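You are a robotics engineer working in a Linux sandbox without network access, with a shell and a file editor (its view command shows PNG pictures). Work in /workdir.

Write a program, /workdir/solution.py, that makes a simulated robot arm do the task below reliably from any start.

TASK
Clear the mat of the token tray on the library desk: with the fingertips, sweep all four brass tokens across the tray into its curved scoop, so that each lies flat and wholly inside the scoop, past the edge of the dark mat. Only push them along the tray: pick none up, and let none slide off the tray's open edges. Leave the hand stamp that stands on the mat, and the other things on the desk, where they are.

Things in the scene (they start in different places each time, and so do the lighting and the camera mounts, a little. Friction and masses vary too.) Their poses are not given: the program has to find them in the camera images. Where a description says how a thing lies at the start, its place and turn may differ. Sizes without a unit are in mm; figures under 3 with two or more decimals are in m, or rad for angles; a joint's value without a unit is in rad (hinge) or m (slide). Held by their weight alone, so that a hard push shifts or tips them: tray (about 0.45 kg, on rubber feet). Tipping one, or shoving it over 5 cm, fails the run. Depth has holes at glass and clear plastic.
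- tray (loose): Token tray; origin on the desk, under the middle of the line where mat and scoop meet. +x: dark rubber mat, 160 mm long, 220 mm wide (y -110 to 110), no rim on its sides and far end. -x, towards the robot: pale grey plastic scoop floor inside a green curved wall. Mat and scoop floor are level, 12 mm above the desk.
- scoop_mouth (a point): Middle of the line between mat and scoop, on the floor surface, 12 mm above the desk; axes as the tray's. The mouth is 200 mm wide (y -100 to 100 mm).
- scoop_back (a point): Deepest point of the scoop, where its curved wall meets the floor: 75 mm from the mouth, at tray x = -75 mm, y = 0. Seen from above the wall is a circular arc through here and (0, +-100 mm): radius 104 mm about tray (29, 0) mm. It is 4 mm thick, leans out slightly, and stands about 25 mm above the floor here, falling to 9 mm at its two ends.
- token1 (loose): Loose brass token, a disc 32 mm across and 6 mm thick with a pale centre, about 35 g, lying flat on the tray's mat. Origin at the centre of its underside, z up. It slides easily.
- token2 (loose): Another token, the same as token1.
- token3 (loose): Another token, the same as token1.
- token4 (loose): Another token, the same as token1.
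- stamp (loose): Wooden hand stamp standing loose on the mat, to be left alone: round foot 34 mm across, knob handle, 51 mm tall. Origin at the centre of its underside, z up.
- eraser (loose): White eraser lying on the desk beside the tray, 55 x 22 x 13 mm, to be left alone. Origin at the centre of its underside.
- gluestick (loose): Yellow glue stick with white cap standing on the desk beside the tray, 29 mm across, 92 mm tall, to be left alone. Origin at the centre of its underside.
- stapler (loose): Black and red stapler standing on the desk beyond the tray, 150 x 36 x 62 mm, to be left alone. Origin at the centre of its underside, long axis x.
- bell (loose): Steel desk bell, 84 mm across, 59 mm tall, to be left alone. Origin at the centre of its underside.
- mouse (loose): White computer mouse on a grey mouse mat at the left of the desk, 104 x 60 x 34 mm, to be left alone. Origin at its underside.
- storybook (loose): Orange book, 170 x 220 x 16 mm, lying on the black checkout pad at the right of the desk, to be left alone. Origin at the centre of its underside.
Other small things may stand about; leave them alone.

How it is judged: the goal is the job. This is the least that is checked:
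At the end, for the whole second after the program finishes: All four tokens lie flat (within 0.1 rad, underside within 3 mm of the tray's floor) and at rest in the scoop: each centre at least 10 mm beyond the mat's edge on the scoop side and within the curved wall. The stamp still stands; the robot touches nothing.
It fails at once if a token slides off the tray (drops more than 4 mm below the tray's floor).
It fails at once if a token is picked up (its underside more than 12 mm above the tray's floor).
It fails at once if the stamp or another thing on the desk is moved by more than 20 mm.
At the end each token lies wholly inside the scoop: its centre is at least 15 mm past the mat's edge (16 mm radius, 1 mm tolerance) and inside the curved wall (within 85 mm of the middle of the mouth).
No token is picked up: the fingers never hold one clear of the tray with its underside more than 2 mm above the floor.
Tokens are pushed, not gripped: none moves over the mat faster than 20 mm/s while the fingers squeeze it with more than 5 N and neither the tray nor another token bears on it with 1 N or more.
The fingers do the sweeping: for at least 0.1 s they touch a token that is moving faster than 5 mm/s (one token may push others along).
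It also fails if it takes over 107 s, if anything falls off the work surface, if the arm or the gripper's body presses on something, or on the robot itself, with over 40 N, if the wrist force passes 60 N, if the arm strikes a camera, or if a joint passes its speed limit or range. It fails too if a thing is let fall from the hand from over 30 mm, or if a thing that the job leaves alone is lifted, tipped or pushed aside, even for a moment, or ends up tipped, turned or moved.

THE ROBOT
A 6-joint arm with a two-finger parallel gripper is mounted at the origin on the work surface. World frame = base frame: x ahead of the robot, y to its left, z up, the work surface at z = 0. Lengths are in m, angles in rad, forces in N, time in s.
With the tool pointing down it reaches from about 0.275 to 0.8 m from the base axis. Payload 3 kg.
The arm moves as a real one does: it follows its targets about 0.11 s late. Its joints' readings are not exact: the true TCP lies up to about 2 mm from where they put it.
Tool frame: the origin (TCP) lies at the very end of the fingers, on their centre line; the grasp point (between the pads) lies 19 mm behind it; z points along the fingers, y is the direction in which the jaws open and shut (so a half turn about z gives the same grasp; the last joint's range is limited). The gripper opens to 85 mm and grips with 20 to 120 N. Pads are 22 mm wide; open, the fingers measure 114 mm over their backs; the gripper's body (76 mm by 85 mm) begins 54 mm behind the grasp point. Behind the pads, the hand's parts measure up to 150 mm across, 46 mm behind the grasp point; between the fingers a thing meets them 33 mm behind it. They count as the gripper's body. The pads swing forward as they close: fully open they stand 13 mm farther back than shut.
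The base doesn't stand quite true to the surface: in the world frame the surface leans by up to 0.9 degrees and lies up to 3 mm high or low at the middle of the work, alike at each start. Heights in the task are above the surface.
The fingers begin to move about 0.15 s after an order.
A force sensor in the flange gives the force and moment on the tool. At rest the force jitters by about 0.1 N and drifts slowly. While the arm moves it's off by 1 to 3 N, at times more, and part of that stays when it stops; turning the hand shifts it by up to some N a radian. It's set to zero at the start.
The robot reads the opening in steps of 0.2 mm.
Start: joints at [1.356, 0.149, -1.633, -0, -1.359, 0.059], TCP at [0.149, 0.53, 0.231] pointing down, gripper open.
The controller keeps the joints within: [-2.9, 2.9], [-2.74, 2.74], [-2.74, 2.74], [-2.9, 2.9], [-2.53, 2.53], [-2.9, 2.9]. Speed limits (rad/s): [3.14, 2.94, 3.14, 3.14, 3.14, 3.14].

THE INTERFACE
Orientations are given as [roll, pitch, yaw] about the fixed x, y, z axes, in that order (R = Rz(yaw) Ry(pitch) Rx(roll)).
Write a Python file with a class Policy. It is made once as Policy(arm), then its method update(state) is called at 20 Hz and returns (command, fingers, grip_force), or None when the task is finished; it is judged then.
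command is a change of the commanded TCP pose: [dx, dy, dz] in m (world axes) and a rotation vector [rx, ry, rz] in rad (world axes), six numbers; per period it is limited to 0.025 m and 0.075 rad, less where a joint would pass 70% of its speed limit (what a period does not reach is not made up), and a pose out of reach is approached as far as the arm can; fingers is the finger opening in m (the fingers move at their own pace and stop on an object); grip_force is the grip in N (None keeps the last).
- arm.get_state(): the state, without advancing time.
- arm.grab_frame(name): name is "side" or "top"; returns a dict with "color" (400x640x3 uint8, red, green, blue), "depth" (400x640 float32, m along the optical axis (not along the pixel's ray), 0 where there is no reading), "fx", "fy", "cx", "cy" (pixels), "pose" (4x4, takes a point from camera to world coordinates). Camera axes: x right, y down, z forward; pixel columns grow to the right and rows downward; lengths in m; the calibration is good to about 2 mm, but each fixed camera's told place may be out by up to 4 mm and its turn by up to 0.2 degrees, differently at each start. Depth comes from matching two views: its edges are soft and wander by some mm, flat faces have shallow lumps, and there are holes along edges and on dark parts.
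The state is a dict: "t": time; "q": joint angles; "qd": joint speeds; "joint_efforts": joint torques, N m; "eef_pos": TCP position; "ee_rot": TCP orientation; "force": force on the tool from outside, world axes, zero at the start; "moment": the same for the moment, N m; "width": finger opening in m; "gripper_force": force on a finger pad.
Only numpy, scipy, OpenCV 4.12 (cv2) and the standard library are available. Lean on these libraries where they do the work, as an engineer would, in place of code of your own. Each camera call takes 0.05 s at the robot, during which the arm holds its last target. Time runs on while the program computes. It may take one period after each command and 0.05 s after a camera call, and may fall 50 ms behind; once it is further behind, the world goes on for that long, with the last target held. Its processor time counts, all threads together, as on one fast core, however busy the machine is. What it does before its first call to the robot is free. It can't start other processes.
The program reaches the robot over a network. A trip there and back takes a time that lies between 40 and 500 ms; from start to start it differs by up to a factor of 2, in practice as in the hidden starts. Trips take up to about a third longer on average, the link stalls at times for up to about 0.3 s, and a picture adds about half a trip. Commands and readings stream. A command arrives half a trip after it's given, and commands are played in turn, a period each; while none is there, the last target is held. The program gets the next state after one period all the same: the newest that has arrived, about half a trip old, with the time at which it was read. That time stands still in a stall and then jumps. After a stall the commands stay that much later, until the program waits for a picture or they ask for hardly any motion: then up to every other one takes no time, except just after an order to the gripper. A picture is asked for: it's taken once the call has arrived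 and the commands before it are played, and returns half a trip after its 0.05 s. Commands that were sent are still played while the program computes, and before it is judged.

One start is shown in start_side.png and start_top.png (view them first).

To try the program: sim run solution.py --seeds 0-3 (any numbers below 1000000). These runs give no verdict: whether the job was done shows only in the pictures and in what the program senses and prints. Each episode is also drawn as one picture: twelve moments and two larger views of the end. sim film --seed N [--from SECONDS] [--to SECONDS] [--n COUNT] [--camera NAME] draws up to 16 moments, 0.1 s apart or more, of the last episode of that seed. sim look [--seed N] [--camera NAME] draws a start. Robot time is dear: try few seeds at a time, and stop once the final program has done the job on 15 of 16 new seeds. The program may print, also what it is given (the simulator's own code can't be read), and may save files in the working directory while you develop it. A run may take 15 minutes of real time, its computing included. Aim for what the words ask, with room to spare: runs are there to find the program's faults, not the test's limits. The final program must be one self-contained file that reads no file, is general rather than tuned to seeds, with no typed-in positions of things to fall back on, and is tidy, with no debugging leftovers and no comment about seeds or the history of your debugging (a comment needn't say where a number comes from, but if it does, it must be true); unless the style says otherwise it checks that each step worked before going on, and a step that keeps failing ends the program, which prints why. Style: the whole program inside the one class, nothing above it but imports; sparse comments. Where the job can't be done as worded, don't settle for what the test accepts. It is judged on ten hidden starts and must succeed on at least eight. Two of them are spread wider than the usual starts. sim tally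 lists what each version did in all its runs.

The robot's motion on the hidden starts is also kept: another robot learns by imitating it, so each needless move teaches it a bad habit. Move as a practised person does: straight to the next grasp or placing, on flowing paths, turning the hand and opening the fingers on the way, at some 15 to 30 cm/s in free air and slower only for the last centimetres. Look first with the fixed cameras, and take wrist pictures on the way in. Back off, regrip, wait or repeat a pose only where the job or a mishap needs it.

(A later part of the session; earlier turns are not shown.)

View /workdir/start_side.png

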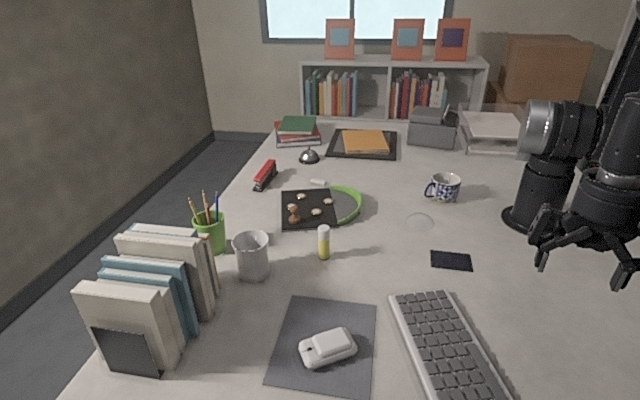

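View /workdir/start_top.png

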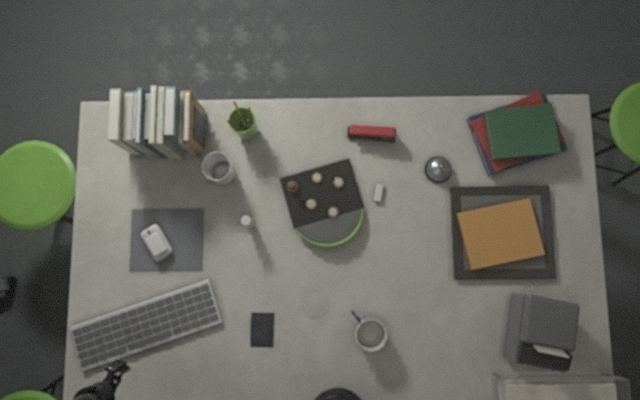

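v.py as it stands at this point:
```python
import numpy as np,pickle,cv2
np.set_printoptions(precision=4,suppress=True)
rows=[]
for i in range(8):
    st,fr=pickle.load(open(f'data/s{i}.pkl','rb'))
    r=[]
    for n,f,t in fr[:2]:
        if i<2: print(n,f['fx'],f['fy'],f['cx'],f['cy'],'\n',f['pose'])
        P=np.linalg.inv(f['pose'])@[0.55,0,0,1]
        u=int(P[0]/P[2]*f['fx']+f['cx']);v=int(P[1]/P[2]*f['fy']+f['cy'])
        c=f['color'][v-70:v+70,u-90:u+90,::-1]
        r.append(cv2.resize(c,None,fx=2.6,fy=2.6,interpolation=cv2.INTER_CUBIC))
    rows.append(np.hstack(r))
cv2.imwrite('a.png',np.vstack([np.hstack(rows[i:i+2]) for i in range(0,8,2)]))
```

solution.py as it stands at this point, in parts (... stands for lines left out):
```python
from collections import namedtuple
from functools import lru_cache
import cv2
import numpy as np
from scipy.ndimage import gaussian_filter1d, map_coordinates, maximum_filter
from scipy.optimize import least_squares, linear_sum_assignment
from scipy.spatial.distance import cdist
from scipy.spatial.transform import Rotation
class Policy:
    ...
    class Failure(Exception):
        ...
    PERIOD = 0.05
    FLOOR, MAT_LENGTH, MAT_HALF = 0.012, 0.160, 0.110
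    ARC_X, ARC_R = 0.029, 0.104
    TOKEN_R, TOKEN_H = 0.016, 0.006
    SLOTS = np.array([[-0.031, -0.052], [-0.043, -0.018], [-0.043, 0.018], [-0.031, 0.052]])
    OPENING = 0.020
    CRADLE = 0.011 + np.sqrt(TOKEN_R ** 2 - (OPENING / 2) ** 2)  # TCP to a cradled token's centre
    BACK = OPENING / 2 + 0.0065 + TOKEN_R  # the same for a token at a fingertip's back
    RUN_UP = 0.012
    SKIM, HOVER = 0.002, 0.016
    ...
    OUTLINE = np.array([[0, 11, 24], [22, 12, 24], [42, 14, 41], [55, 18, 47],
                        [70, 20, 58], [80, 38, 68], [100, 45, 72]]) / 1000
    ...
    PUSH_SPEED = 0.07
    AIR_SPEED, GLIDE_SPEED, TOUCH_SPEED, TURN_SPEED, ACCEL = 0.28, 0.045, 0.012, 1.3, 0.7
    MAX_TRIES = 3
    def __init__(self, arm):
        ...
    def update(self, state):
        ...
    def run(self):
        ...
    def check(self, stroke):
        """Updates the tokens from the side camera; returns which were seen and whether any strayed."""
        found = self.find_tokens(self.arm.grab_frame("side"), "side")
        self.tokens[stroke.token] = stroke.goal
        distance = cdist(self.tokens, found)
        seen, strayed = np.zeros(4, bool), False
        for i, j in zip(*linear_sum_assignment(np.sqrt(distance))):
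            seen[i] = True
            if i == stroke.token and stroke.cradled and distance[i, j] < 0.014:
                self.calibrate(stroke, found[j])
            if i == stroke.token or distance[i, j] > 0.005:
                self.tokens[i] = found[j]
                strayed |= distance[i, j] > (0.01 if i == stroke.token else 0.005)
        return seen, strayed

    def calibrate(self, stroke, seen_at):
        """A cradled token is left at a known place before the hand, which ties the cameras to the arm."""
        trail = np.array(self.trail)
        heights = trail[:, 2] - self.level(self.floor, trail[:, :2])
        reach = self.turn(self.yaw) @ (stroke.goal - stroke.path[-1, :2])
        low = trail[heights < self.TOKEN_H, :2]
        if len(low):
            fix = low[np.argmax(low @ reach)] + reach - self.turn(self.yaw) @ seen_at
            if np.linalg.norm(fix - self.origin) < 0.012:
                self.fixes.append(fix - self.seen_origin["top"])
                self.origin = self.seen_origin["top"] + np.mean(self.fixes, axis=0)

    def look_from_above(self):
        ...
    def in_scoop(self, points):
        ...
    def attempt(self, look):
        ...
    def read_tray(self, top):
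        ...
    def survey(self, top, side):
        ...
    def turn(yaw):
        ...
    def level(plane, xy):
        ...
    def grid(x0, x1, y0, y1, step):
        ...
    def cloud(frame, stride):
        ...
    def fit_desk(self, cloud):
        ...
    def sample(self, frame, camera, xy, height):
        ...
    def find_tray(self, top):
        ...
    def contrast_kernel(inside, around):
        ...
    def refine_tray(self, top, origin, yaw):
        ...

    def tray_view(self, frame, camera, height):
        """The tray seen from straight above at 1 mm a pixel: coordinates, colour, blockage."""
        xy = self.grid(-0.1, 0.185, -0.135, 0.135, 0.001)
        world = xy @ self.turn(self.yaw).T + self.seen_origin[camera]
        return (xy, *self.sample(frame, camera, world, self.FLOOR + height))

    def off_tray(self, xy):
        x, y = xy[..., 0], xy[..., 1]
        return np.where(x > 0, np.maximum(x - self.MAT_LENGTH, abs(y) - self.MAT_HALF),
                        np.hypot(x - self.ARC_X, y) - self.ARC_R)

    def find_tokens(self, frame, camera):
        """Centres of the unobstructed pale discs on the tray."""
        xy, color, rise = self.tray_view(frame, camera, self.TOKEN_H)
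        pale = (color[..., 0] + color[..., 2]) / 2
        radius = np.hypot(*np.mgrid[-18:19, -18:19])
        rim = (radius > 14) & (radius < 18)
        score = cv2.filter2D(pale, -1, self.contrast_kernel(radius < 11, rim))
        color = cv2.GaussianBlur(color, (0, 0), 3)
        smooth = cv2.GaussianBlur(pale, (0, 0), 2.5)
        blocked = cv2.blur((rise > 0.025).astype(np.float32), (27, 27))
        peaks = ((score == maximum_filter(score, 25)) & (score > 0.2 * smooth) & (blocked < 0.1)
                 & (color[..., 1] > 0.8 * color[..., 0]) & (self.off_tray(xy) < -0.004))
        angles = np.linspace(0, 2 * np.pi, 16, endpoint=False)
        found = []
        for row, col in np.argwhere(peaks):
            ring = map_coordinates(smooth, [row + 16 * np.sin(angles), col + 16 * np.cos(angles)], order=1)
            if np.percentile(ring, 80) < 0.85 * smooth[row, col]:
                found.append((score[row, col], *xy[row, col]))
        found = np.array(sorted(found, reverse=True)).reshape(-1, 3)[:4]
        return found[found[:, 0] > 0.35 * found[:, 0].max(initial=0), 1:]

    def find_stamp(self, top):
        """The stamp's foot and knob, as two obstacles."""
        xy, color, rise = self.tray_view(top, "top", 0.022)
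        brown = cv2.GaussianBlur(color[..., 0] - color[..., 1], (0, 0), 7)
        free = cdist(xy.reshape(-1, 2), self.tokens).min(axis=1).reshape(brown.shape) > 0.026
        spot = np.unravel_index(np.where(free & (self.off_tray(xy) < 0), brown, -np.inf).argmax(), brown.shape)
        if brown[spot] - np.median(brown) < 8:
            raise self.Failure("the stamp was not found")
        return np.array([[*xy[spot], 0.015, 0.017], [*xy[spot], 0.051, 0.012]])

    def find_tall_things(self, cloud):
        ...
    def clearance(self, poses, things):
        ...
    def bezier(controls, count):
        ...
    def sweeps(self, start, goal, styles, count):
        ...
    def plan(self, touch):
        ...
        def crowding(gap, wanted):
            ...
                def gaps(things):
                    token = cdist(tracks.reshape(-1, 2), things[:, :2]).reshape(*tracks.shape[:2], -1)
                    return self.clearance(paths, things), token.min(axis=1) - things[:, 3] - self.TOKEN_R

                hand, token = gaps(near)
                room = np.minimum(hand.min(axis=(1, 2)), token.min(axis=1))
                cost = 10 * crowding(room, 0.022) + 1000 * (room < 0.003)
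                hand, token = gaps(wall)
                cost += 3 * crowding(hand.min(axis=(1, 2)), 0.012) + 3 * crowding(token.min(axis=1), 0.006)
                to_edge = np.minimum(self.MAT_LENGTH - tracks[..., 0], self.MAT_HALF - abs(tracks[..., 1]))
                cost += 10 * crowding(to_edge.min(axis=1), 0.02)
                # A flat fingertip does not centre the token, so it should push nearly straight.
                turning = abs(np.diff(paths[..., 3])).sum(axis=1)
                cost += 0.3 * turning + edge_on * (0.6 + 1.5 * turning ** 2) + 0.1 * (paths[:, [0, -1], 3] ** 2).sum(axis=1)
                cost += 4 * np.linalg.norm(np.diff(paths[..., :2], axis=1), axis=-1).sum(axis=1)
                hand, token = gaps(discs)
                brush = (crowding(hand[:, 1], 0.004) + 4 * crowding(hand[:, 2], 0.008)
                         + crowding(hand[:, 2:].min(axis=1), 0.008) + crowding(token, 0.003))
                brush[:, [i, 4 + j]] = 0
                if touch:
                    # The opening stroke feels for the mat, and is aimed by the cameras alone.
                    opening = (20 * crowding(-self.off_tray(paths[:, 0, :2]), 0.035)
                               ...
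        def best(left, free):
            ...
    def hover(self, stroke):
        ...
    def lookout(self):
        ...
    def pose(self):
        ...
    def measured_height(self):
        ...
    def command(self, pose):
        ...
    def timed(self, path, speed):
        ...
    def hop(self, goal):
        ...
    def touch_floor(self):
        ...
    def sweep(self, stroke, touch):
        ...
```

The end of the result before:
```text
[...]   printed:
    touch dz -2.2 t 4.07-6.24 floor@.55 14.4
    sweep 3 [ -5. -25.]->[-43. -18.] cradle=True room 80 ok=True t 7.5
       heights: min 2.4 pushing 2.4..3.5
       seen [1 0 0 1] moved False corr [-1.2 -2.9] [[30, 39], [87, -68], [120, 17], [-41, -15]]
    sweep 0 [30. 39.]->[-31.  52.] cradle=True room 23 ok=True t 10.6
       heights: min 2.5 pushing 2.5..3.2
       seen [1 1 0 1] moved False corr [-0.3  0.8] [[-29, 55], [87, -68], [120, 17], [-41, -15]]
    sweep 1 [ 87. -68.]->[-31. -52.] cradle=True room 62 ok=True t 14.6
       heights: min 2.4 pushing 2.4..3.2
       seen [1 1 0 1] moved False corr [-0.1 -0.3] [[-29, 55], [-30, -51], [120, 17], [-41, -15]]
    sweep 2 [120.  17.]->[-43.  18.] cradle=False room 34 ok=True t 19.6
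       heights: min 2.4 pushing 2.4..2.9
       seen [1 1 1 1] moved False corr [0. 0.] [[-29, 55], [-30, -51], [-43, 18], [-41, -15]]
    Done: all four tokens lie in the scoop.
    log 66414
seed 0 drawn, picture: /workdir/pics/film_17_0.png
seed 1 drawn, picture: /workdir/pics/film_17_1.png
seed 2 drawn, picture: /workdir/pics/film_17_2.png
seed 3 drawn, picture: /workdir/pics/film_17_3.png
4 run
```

```bash
cd /workdir; cat > fr.py <<'E'
import pickle,sys,numpy as np,cv2
from solution import Policy
np.set_printoptions(precision=1,suppress=True,linewidth=170)
rows=[]
for h in sys.argv[1:]:
    L,F,D=pickle.load(open(f'data/r{h}.pkl','rb'));p=Policy(None);p.__dict__.update(D);r=[]
    print(h,'true-top',(p.origin-p.seen_origin['top'])*1e3,'true-side',(p.origin-p.seen_origin['side'])*1e3)
    for t,n,f in F[:7]:
        xy,c,rise=p.tray_view(f,n,.006);im=c[...,::-1].astype('u1').copy();im[rise>.025,0]//=2
        for q in p.find_tokens(f,n): cv2.circle(im,(int(q[0]*1e3+100),int(q[1]*1e3+135)),16,(0,0,255))
        r.append(im)
    rows.append(np.hstack(r+[r[0]*0]*(7-len(r))))
cv2.imwrite('a.png',np.vstack(rows))
E
python3 fr.py 7652 27474 34906 66414 65553
```

View /workdir/a.png

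```text
7652 true-top [ 0.9 -2.6] true-side [ 5.8 -1.3]
27474 true-top [  1.1 -10. ] true-side [-0.3 -0.4]
34906 true-top [-7.4 -3. ] true-side [-7.1 -6.8]
66414 true-top [-2.8  0.6] true-side [-0.4 -5.2]
65553 true-top [-0.3 -1. ] true-side [-1.8 -3.2]
```

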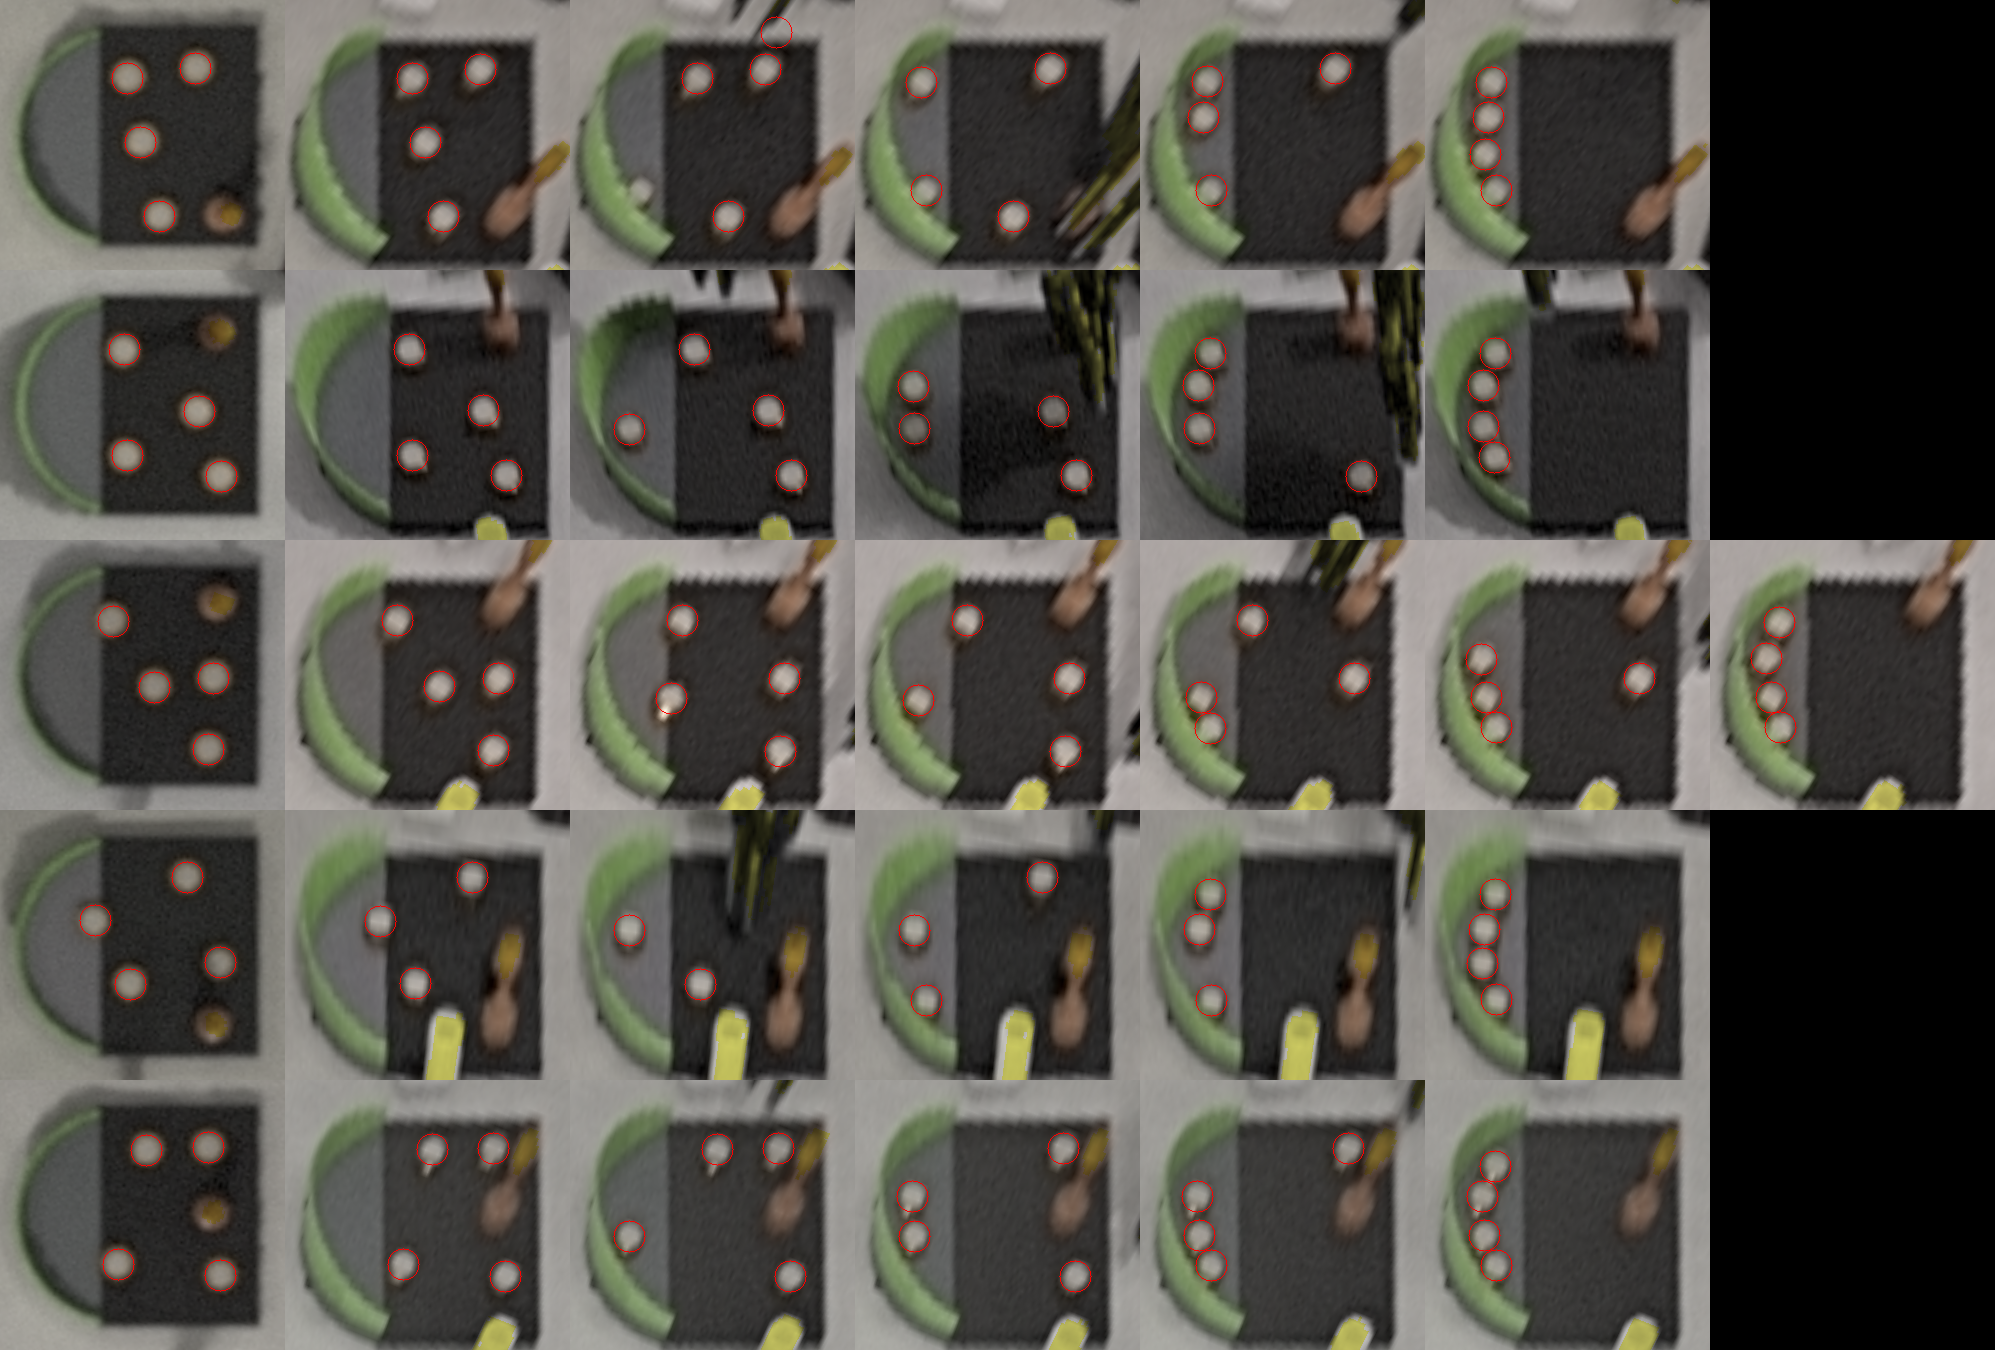

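```bash
cd /workdir; python3 - <<'E'
s=open('solution.py').read()
def rep(a,b):
    global s
    assert s.count(a)==1,a
    s=s.replace(a,b)
def between(a,b,new):
    global s
    i=s.index(a);j=s.index(b,i) if b else len(s)
    s=s[:i]+new+s[j:]
rep("        pale = (color[..., 0] + color[..., 2]) / 2\n","        pale = 0.2 * color[..., 0] + 0.8 * color[..., 2]\n")
rep("(self.off_tray(xy) < -0.004))","(self.off_tray(xy) < -0.008))")
rep("            if np.percentile(ring, 80) < 0.85 * smooth[row, col]:","            darker = 0.65 if xy[row, col, 0] > self.TOKEN_R else 0.88\n            if np.percentile(ring, 70) < darker * smooth[row, col]:")
rep("(color[..., 1] > 0.8 * color[..., 0])","(color[..., 1] / color[..., 0].clip(1) > 0.82 * white)")
rep("        peaks = ((score","        white = np.median(color[::8, ::8, 1] / color[::8, ::8, 0].clip(1))\n        peaks = ((score")
between("        self.tokens[stroke.token] = stroke.goal\n        distance","            if i == stroke.token or",'''        self.tokens[stroke.token] = stroke.goal
        # A token can only be where it was, or somewhere along the hand's way.
        found = found[(cdist(found, self.tokens).min(axis=1) < 0.03) | (cdist(found, stroke.path[:, :2]).min(axis=1) < 0.05)]
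        distance = cdist(self.tokens, found)
        seen, strayed = np.zeros(4, bool), False
        for i, j in zip(*linear_sum_assignment(np.sqrt(distance))):
            seen[i] = True
            if i == stroke.token and stroke.cradled:
                self.calibrate(stroke, found[j])
''')
rep("np.linalg.norm(fix - self.origin) < 0.012","np.linalg.norm(fix - self.origin) < (0.008 if len(self.fixes) > 1 else 0.015)")
between("                    opening = (20 *","                else:",'''                    spot = self.clearance(paths[:, 0] * [1, 1, 0, 1], discs[:4]).min(axis=1)
                    opening = (20 * crowding(-self.off_tray(paths[:, 0, :2]), 0.035) + 20 * crowding(spot, 0.015)
                               + 5 * crowding(room, 0.035) + 3 * edge_on + 15 * abs(self.SLOTS[j, 1]))
''')
open('solution.py','w').write(s)
E
cat > lit.py <<'E'
import pickle,glob,numpy as np,cv2
from solution import Policy
def alt(f,g,gam): return dict(f,color=np.clip(255*(f['color']/255.)**gam*g,0,255).astype('u1'))
V=[((1,1,1),1),((.5,.5,.5),1),((1.5,1.5,1.5),1),((1.15,1,.75),1),((.8,1,1.2),1),((1,1,1),.65),((1,1,1),1.5)]
bad=0;n=0
for fn in sorted(glob.glob('data/r*.pkl')):
    L,F,D=pickle.load(open(fn,'rb'));ref=None
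    for g,gam in V:
        p=Policy(None)
        try: p.survey(alt(F[0][2],g,gam),alt(F[1][2],g,gam))
        except p.Failure as e: print(fn,g,gam,e);continue
        c=[len(p.find_tokens(alt(f,g,gam),n_)) for t,n_,f in F[1:]]
        cur=(p.origin,p.obstacles[0,:2],c)
        if ref is None: ref=cur;print(fn,c)
        elif abs(cur[0]-ref[0]).max()>.0012 or abs(cur[1]-ref[1]).max()>.0021 or c!=ref[2]: print('   ',g,gam,((cur[0]-ref[0])*1e3).round(1),((cur[1]-ref[1])*1e3).round(1),c)
E
python3 lit.py; python3 fr.py 7652 27474 34906 66414 65553 >/dev/null;  cp a.png b.png; OMP_NUM_THREADS=1 python3 rnd.py
```

View /workdir/b.png

```text
data/r27474.pkl [4, 4, 4, 4, 4]
    (0.8, 1, 1.2) 1 [ 0. -0.] [-6.  0.] [4, 4, 4, 4, 4]
data/r27474.pkl (1, 1, 1) 0.65 found 0 tokens on the tray instead of four
data/r34906.pkl [4, 4, 4, 4, 4, 4]
    (0.8, 1, 1.2) 1 [-0.  0.] [-1. -5.] [4, 4, 4, 4, 4, 4]
data/r34906.pkl (1, 1, 1) 0.65 found 1 tokens on the tray instead of four
data/r65553.pkl [4, 4, 4, 4, 4]
    (0.8, 1, 1.2) 1 [-0. -0.] [ 1. -7.] [4, 4, 4, 4, 4]
data/r65553.pkl (1, 1, 1) 0.65 found 2 tokens on the tray instead of four
data/r66414.pkl [3, 2, 3, 4, 4]
    (1.5, 1.5, 1.5) 1 [-0. -0.] [0. 0.] [3, 2, 3, 3, 4]
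    (0.8, 1, 1.2) 1 [ 0. -0.] [-3. -9.] [3, 2, 3, 4, 4]
data/r66414.pkl (1, 1, 1) 0.65 found 3 tokens on the tray instead of four
data/r7652.pkl [4, 4, 4, 4, 4]
    (0.8, 1, 1.2) 1 [ 0.  -0.1] [ 1. -4.] [4, 4, 4, 4, 4]
data/r7652.pkl (1, 1, 1) 0.65 found 0 tokens on the tray instead of four
usual fail 0 stamp [ 2.7  7.1 13.8 17.2 20.3] tok [-5.5  1.7  4.1  5.9  7. ] land [ 5.3  7.4  9.1 11.1 15.9] edge-on 0.8933333333333333
wide fail 0 stamp [ 3.7  8.1 12.5 15.4 18.5] tok [-4.5 -0.5  2.   4.9  6.5] land [ 4.7  6.5  8.6 11.2 16.3] edge-on 1.5933333333333333
```

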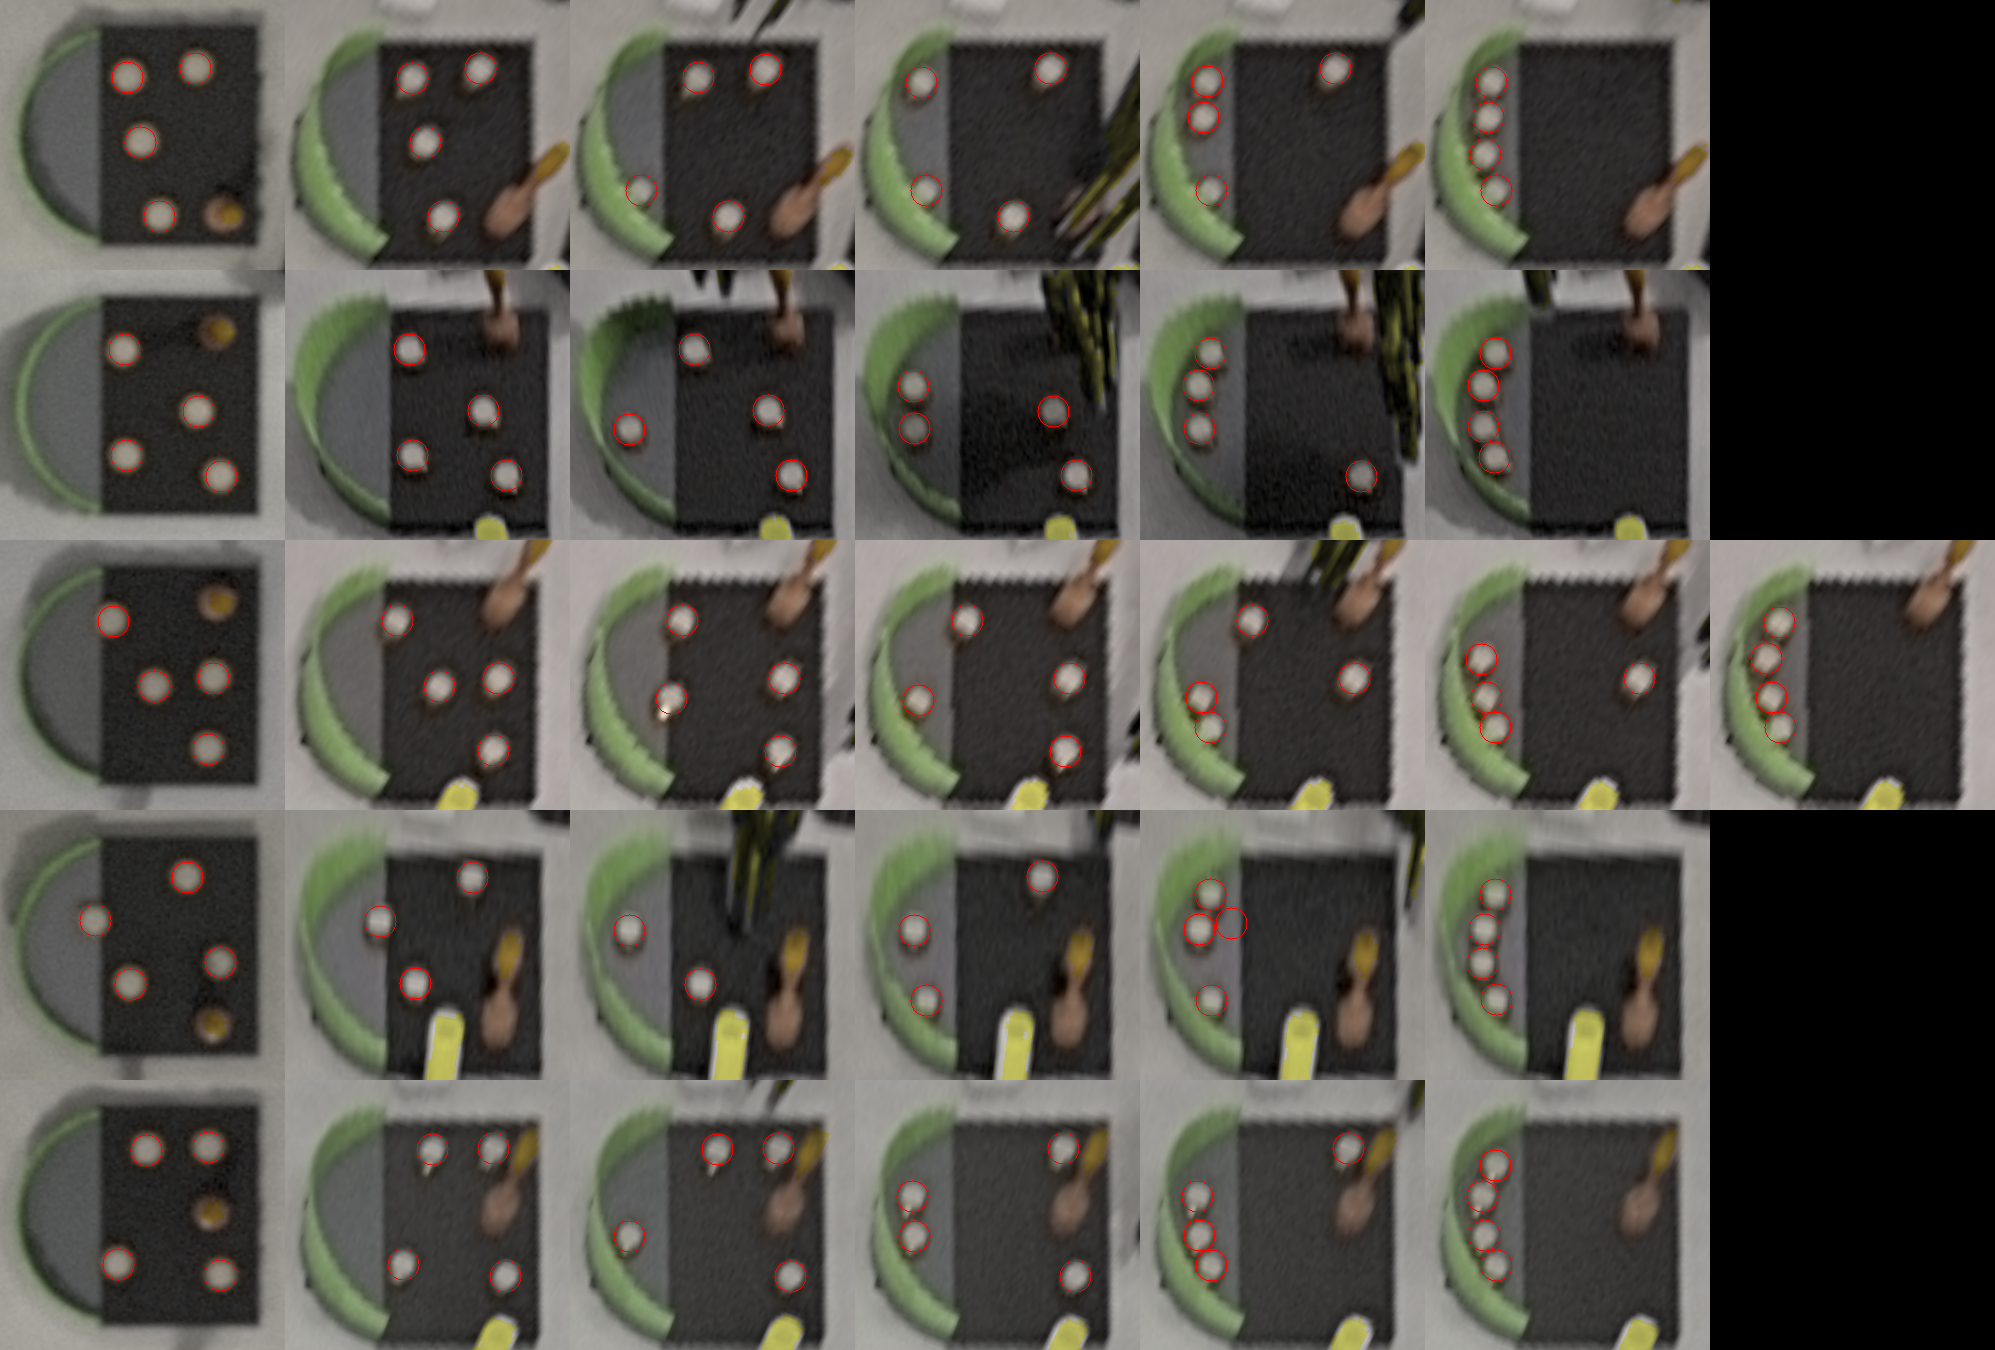

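```bash
cd /workdir; python3 - <<'E'
s=open('solution.py').read()
def rep(a,b):
    global s
    assert s.count(a)==1,a
    s=s.replace(a,b)
def between(a,b,new):
    global s
    i=s.index(a);j=s.index(b,i) if b else len(s)
    s=s[:i]+new+s[j:]
between('        """The tray seen from','    def off_tray','''        """The tray from straight above at 1 mm a pixel: coordinates, colour (the desk's is 1), blockage."""
        xy = self.grid(-0.1, 0.185, -0.135, 0.135, 0.001)
        world = xy @ self.turn(self.yaw).T + self.seen_origin[camera]
        color, rise = self.sample(frame, camera, world, self.FLOOR + height)
        desk = np.median(color[::4, ::4][self.off_tray(xy[::4, ::4]) > 0.012], axis=0)
        return xy, color / np.maximum(desk, 1), rise

''')
between("        pale = 0.2","    def find_stamp",'''        pale = color @ np.float32([0.75, -0.5, 0.75])  # makes the green wall dark
        radius = np.hypot(*np.mgrid[-18:19, -18:19])
        score = cv2.filter2D(pale, -1, self.contrast_kernel(radius < 11, (radius > 14) & (radius < 18)))
        red, green, _ = cv2.split(cv2.GaussianBlur(color, (0, 0), 3))
        smooth = cv2.GaussianBlur(pale, (0, 0), 2.5)
        blocked = cv2.blur((rise > 0.025).astype(np.float32), (27, 27))
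        peaks = ((score == maximum_filter(score, 25)) & (score > 0.1) & (blocked < 0.1)
                 & (green > 0.84 * red) & (self.off_tray(xy) < -0.008))
        angles = np.linspace(0, 2 * np.pi, 16, endpoint=False)
        found = []
        for row, col in np.argwhere(peaks):
            ring = map_coordinates(smooth, [row + 16 * np.sin(angles), col + 16 * np.cos(angles)], order=1)
            contrast = 1 - np.percentile(ring, 80) / smooth[row, col]
            if contrast > 0.13:
                found.append((contrast, *xy[row, col]))
        return np.array(sorted(found, reverse=True)).reshape(-1, 3)[:4, 1:]

''')
rep("if brown[spot] - np.median(brown) < 8:","if brown[spot] - np.median(brown) < 0.05:")
rep("xy, color, rise = self.tray_view(top,","xy, color, _ = self.tray_view(top,")
open('solution.py','w').write(s)
open('soldbg.py','w').write(s.replace("            if contrast > 0.13:","            STAT.append((camera,*xy[row,col]*1e3,score[row,col],contrast,smooth[row,col],green[row,col]/red[row,col]))\n            if contrast > 0.13:").replace("score > 0.1)","score > 0.05)").replace("0.84 * red","0.5 * red")+"\nSTAT=[]\n")
E
sed -i "s/im=c\[...,::-1\].astype/im=np.clip(c[...,::-1]*170,0,255).astype/" fr.py
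cat > st.py <<'E'
import pickle,glob,numpy as np,soldbg
for fn in sorted(glob.glob('data/r*.pkl')):
    L,F,D=pickle.load(open(fn,'rb'));p=soldbg.Policy(None);p.__dict__.update(D)
    for t,n,f in F: p.find_tokens(f,n)
for i in range(8):
    st,fr=pickle.load(open(f'data/s{i}.pkl','rb'));p=soldbg.Policy(None)
    try:p.survey(fr[0][1],fr[1][1])
    except Exception as e: print(i,e)
S=sorted(soldbg.STAT,key=lambda s:s[4]);print(len(S))
for s in S:
    if .03<s[4]<.33 or s[6]<.93: print(s[0],np.round(s[1:],2))
E
python3 st.py; python3 lit.py
```

```text
518
side [ 7.4e+01 -7.4e+01  5.0e-02 -1.3e-01  3.2e-01  8.6e-01]
side [ 1.15e+02  8.80e+01  2.00e-01 -1.10e-01  6.90e-01  7.80e-01]
side [ 1.15e+02  8.80e+01  2.00e-01 -1.00e-01  7.00e-01  7.80e-01]
side [ 1.15e+02  8.80e+01  2.00e-01 -9.00e-02  7.10e-01  7.90e-01]
side [ 1.11e+02  8.80e+01  1.70e-01 -7.00e-02  6.80e-01  7.90e-01]
side [ 1.09e+02  9.40e+01  1.70e-01 -7.00e-02  6.80e-01  7.90e-01]
side [ 1.1e+02  8.4e+01  1.9e-01 -6.0e-02  6.9e-01  7.8e-01]
side [ 1.14e+02  8.70e+01  1.90e-01 -6.00e-02  6.80e-01  7.80e-01]
side [ 6.6e+01  7.3e+01  6.0e-02 -4.0e-02  3.3e-01  9.2e-01]
side [ 1.1e+02  8.8e+01  1.8e-01 -4.0e-02  6.9e-01  8.0e-01]
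side [ 1.23e+02  6.50e+01  1.60e-01 -2.00e-02  7.30e-01  7.70e-01]
side [ 1.23e+02  6.50e+01  1.60e-01 -1.00e-02  7.20e-01  7.80e-01]
side [ 1.1e+02  8.8e+01  1.8e-01 -1.0e-02  6.8e-01  7.9e-01]
side [ 1.25e+02  6.30e+01  1.70e-01 -1.00e-02  7.20e-01  7.90e-01]
side [ 1.21e+02  6.00e+01  1.70e-01 -1.00e-02  7.20e-01  7.90e-01]
side [ 9.3e+01  4.3e+01  6.0e-02 -1.0e-02  3.7e-01  9.2e-01]
side [ 8.5e+01 -3.1e+01  6.0e-02  0.0e+00  3.6e-01  9.2e-01]
side [ 8.7e+01 -3.8e+01  6.0e-02  1.0e-02  3.7e-01  8.9e-01]
side [ 1.17e+02 -5.90e+01  1.60e-01  1.00e-02  6.70e-01  8.30e-01]
side [8.5e+01 7.2e+01 6.0e-02 1.0e-02 3.4e-01 9.1e-01]
side [-5.    5.    0.13  0.02  0.81  0.9 ]
side [-6.0e+00  3.3e+01  1.6e-01  3.0e-02  8.2e-01  9.0e-01]
side [-11.    27.     0.17   0.03   0.77   0.98]
side [-5.0e+00  7.4e+01  1.7e-01  3.0e-02  8.5e-01  9.7e-01]
side [-1.20e+01 -6.00e+01  9.00e-02  3.00e-02  6.10e-01  1.04e+00]
top [-9.00e+00  7.70e+01  1.50e-01  3.00e-02  5.80e-01  1.01e+00]
top [-9.00e+00  7.70e+01  1.50e-01  3.00e-02  5.80e-01  1.01e+00]
side [-16.    26.     0.12   0.03   0.72   1.01]
side [-1.1e+01  5.4e+01  1.5e-01  3.0e-02  7.8e-01  9.9e-01]
side [-9.0e+00  4.8e+01  1.5e-01  3.0e-02  7.8e-01  9.9e-01]
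side [1.11e+02 1.00e+00 1.30e-01 3.00e-02 6.60e-01 8.20e-01]
side [-1.10e+01 -5.80e+01  9.00e-02  3.00e-02  6.20e-01  1.03e+00]
side [ 3.4e+01 -6.3e+01  6.0e-02  4.0e-02  3.0e-01  9.9e-01]
top [-8.00e+00  7.80e+01  1.20e-01  4.00e-02  6.00e-01  1.02e+00]
top [-8.00e+00  7.80e+01  1.20e-01  4.00e-02  6.00e-01  1.02e+00]
top [-8.00e+00 -7.90e+01  8.00e-02  4.00e-02  5.60e-01  1.02e+00]
side [-1.1e+01  7.2e+01  1.6e-01  4.0e-02  7.7e-01  1.0e+00]
side [-9.0e+00  6.6e+01  1.6e-01  4.0e-02  7.7e-01  1.0e+00]
side [ 9.50e+01 -1.02e+02  2.50e-01  4.00e-02  1.06e+00  1.00e+00]
side [-1.10e+01  7.00e+01  1.40e-01  4.00e-02  6.60e-01  1.02e+00]
side [ -4.   -16.     0.15   0.04   0.76   0.94]
side [-4.7e+01  2.3e+01  7.0e-02  4.0e-02  7.4e-01  9.8e-01]
side [-14.     2.     0.13   0.04   0.67   1.01]
side [ -5.   -26.     0.18   0.04   0.82   0.9 ]
side [-17.    25.     0.13   0.04   0.71   1.01]
side [-14.    30.     0.11   0.04   0.69   1.01]
side [9.0e+01 9.0e+01 5.0e-02 4.0e-02 3.6e-01 9.0e-01]
side [-13.     0.     0.11   0.05   0.62   0.99]
side [-1.20e+01 -6.00e+01  9.00e-02  5.00e-02  6.30e-01  1.03e+00]
side [-1.1e+01  5.4e+01  1.5e-01  5.0e-02  6.7e-01  1.0e+00]
side [-1.10e+01 -5.60e+01  1.30e-01  5.00e-02  5.60e-01  1.04e+00]
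side [-1.50e+01  6.20e+01  1.10e-01  5.00e-02  5.90e-01  1.01e+00]
side [-17.    25.     0.12   0.05   0.71   1.02]
side [-12.   -17.     0.11   0.05   0.61   0.99]
side [-7.00e+00  7.00e+01  8.00e-02  5.00e-02  5.50e-01  1.01e+00]
side [-5.0e+00  7.3e+01  1.2e-01  5.0e-02  5.1e-01  9.5e-01]
side [-9.00e+00 -5.70e+01  1.50e-01  5.00e-02  7.30e-01  1.02e+00]
side [-43.    24.     0.08   0.05   0.76   0.97]
side [-9.00e+00 -6.00e+01  1.50e-01  5.00e-02  6.90e-01  1.02e+00]
side [-1.10e+01 -5.40e+01  1.50e-01  5.00e-02  6.90e-01  1.02e+00]
side [-5.0e+00  7.4e+01  1.8e-01  5.0e-02  8.0e-01  8.9e-01]
side [-20.    28.     0.12   0.05   0.71   1.02]
side [-16.    31.     0.12   0.05   0.7    1.02]
side [ 5.50e+01 -1.02e+02  2.20e-01  5.00e-02  1.01e+00  1.00e+00]
side [2.2e+01 9.7e+01 6.0e-02 5.0e-02 3.0e-01 9.8e-01]
side [-12.    44.     0.13   0.05   0.64   1.  ]
side [ 4.7e+01 -7.4e+01  5.0e-02  5.0e-02  3.8e-01  8.9e-01]
side [ 1.40e+01 -1.02e+02  1.90e-01  5.00e-02  9.90e-01  1.00e+00]
side [-1.10e+01  6.50e+01  1.00e-01  6.00e-02  6.30e-01  1.04e+00]
top [-9.00e+00  7.80e+01  1.60e-01  6.00e-02  5.90e-01  1.03e+00]
top [-9.00e+00  7.80e+01  1.60e-01  6.00e-02  5.90e-01  1.03e+00]
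side [-1.20e+01  7.10e+01  1.40e-01  6.00e-02  6.10e-01  1.03e+00]
side [ -9.   -58.     0.15   0.06   0.72   1.02]
side [-11.    23.     0.1    0.07   0.64   1.02]
side [ 1.30e+01 -1.02e+02  2.10e-01  7.00e-02  1.04e+00  1.00e+00]
side [8.6e+01 3.9e+01 6.0e-02 7.0e-02 3.0e-01 9.9e-01]
side [-13.    58.     0.11   0.07   0.6    1.01]
side [ -4.   -69.     0.16   0.07   0.76   0.97]
side [-11.    22.     0.1    0.07   0.66   1.02]
side [-11.   -28.     0.15   0.07   0.62   0.99]
side [-7.00e+00 -8.10e+01  1.30e-01  7.00e-02  5.80e-01  1.04e+00]
side [-5.0e+00 -7.2e+01  1.5e-01  7.0e-02  6.7e-01  9.9e-01]
side [2.1e+01 9.3e+01 5.0e-02 7.0e-02 3.0e-01 9.9e-01]
side [ -9.   -22.     0.21   0.08   0.79   0.99]
side [ 1.28e+02 -3.30e+01  9.00e-02  8.00e-02  4.30e-01  9.50e-01]
side [ -4.   -70.     0.18   0.08   0.81   1.02]
side [-8.   71.    0.08  0.08  0.56  1.03]
side [ 1.1e+02 -1.2e+01  1.4e-01  8.0e-02  6.9e-01  8.2e-01]
top [-10.    78.     0.16   0.09   0.66   1.02]
top [-10.    78.     0.16   0.09   0.66   1.02]
side [ -9.   -24.     0.2    0.09   0.77   0.99]
side [ 1.1e+02 -6.0e+00  1.2e-01  9.0e-02  6.9e-01  8.3e-01]
side [1.17e+02 5.40e+01 2.10e-01 9.00e-02 7.60e-01 8.00e-01]
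side [1.15e+02 6.00e+01 2.10e-01 9.00e-02 7.60e-01 8.00e-01]
side [ -4.   -68.     0.17   0.09   0.8    0.92]
side [-16.    58.     0.13   0.09   0.67   1.03]
side [-20.    55.     0.13   0.09   0.68   1.03]
side [ 1.11e+02 -4.00e+00  1.20e-01  9.00e-02  6.90e-01  8.20e-01]
side [98.   83.    0.23  0.1   0.74  0.8 ]
side [ 1.02e+02 -4.40e+01  5.00e-02  1.00e-01  3.20e-01  9.50e-01]
top [-9.   78.    0.1   0.1   0.66  1.02]
side [109.    -6.     0.13   0.11   0.71   0.83]
side [ 1.04e+02 -3.40e+01  6.00e-02  1.20e-01  3.70e-01  9.10e-01]
side [ 8.10e+01 -2.20e+01  7.00e-02  1.20e-01  3.40e-01  1.01e+00]
side [108.    -6.     0.13   0.12   0.72   0.83]
side [-12.    64.     0.13   0.12   0.62   1.  ]
side [-10.    70.     0.11   0.12   0.63   1.02]
side [117.    55.     0.22   0.12   0.8    0.8 ]
side [118.    56.     0.2    0.13   0.77   0.8 ]
side [  13.   -102.      0.2     0.14    0.99    1.  ]
side [126.   -73.     0.2    0.14   0.74   0.82]
side [118.    55.     0.22   0.14   0.8    0.8 ]
side [128.   -76.     0.2    0.14   0.74   0.82]
side [118.    55.     0.21   0.15   0.78   0.81]
side [-8.   71.    0.11  0.15  0.64  1.03]
top [-9.   78.    0.16  0.15  0.62  1.03]
side [127.   -76.     0.23   0.15   0.78   0.82]
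side [-7.   88.    0.19  0.16  0.69  1.1 ]
side [127.   -76.     0.22   0.16   0.75   0.82]
side [-8.   71.    0.11  0.16  0.62  1.03]
side [127.   -76.     0.22   0.16   0.77   0.81]
side [-5.   72.    0.15  0.16  0.72  1.  ]
side [-5.   72.    0.16  0.17  0.77  1.  ]
side [127.   -76.     0.22   0.17   0.75   0.82]
side [-5.   72.    0.15  0.17  0.71  1.  ]
side [127.   -76.     0.24   0.18   0.8    0.81]
side [108.    58.     0.22   0.22   0.83   0.81]
side [128.   -75.     0.21   0.22   0.69   0.81]
side [124.   -77.     0.38   0.26   0.96   0.77]
top [ 13.   -54.     0.36   0.27   0.91   0.96]
top [ 13.   -54.     0.36   0.27   0.91   0.96]
top [ -5.   -25.     0.42   0.29   1.07   0.97]
top [ -5.   -25.     0.42   0.29   1.07   0.97]
top [  4.   -24.     0.39   0.3    0.95   0.99]
side [120.   -87.     0.27   0.31   0.74   0.78]
side [122.   -78.     0.31   0.32   0.85   0.75]
top [ 0.   15.    0.39  0.33  0.95  0.97]
top [11.   42.    0.42  0.33  1.    0.99]
side [122.   -78.     0.35   0.33   0.92   0.71]
side [122.   -78.     0.37   0.35   0.92   0.76]
side [-42.   -19.     0.62   0.45   1.29   0.92]
side [-31.    52.     0.7    0.46   1.37   0.87]
side [-42.    21.     0.62   0.47   1.33   0.88]
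side [-41.    23.     0.46   0.47   1.01   0.91]
side [-30.   -52.     0.66   0.47   1.35   0.89]
side [-42.   -20.     0.73   0.54   1.39   0.88]
side [98.    6.    0.59  0.54  1.04  0.9 ]
side [ 24.   -56.     0.73   0.57   1.3    0.92]
side [121.    70.     0.77   0.59   1.3    0.92]
side [121.    70.     0.82   0.6    1.38   0.9 ]
side [27.   50.    0.76  0.61  1.29  0.92]
side [98.    5.    0.74  0.62  1.33  0.92]
data/r27474.pkl [4, 4, 4, 4, 4]
    (1, 1, 1) 1.5 [ 0.5 -0.1] [ 2. -1.] [4, 4, 4, 4, 2]
data/r34906.pkl [4, 4, 4, 4, 4, 4]
data/r65553.pkl [4, 4, 4, 4, 4]
data/r66414.pkl [3, 3, 4, 4, 4]
    (0.5, 0.5, 0.5) 1 [ 0.  -0.1] [0. 0.] [3, 2, 4, 4, 4]
    (1, 1, 1) 0.65 [-0.1 -0.1] [ 0. -2.] [3, 2, 3, 3, 4]
    (1, 1, 1) 1.5 [0.7 0. ] [1. 1.] [3, 2, 4, 4, 4]
data/r7652.pkl [4, 4, 4, 4, 4]
```

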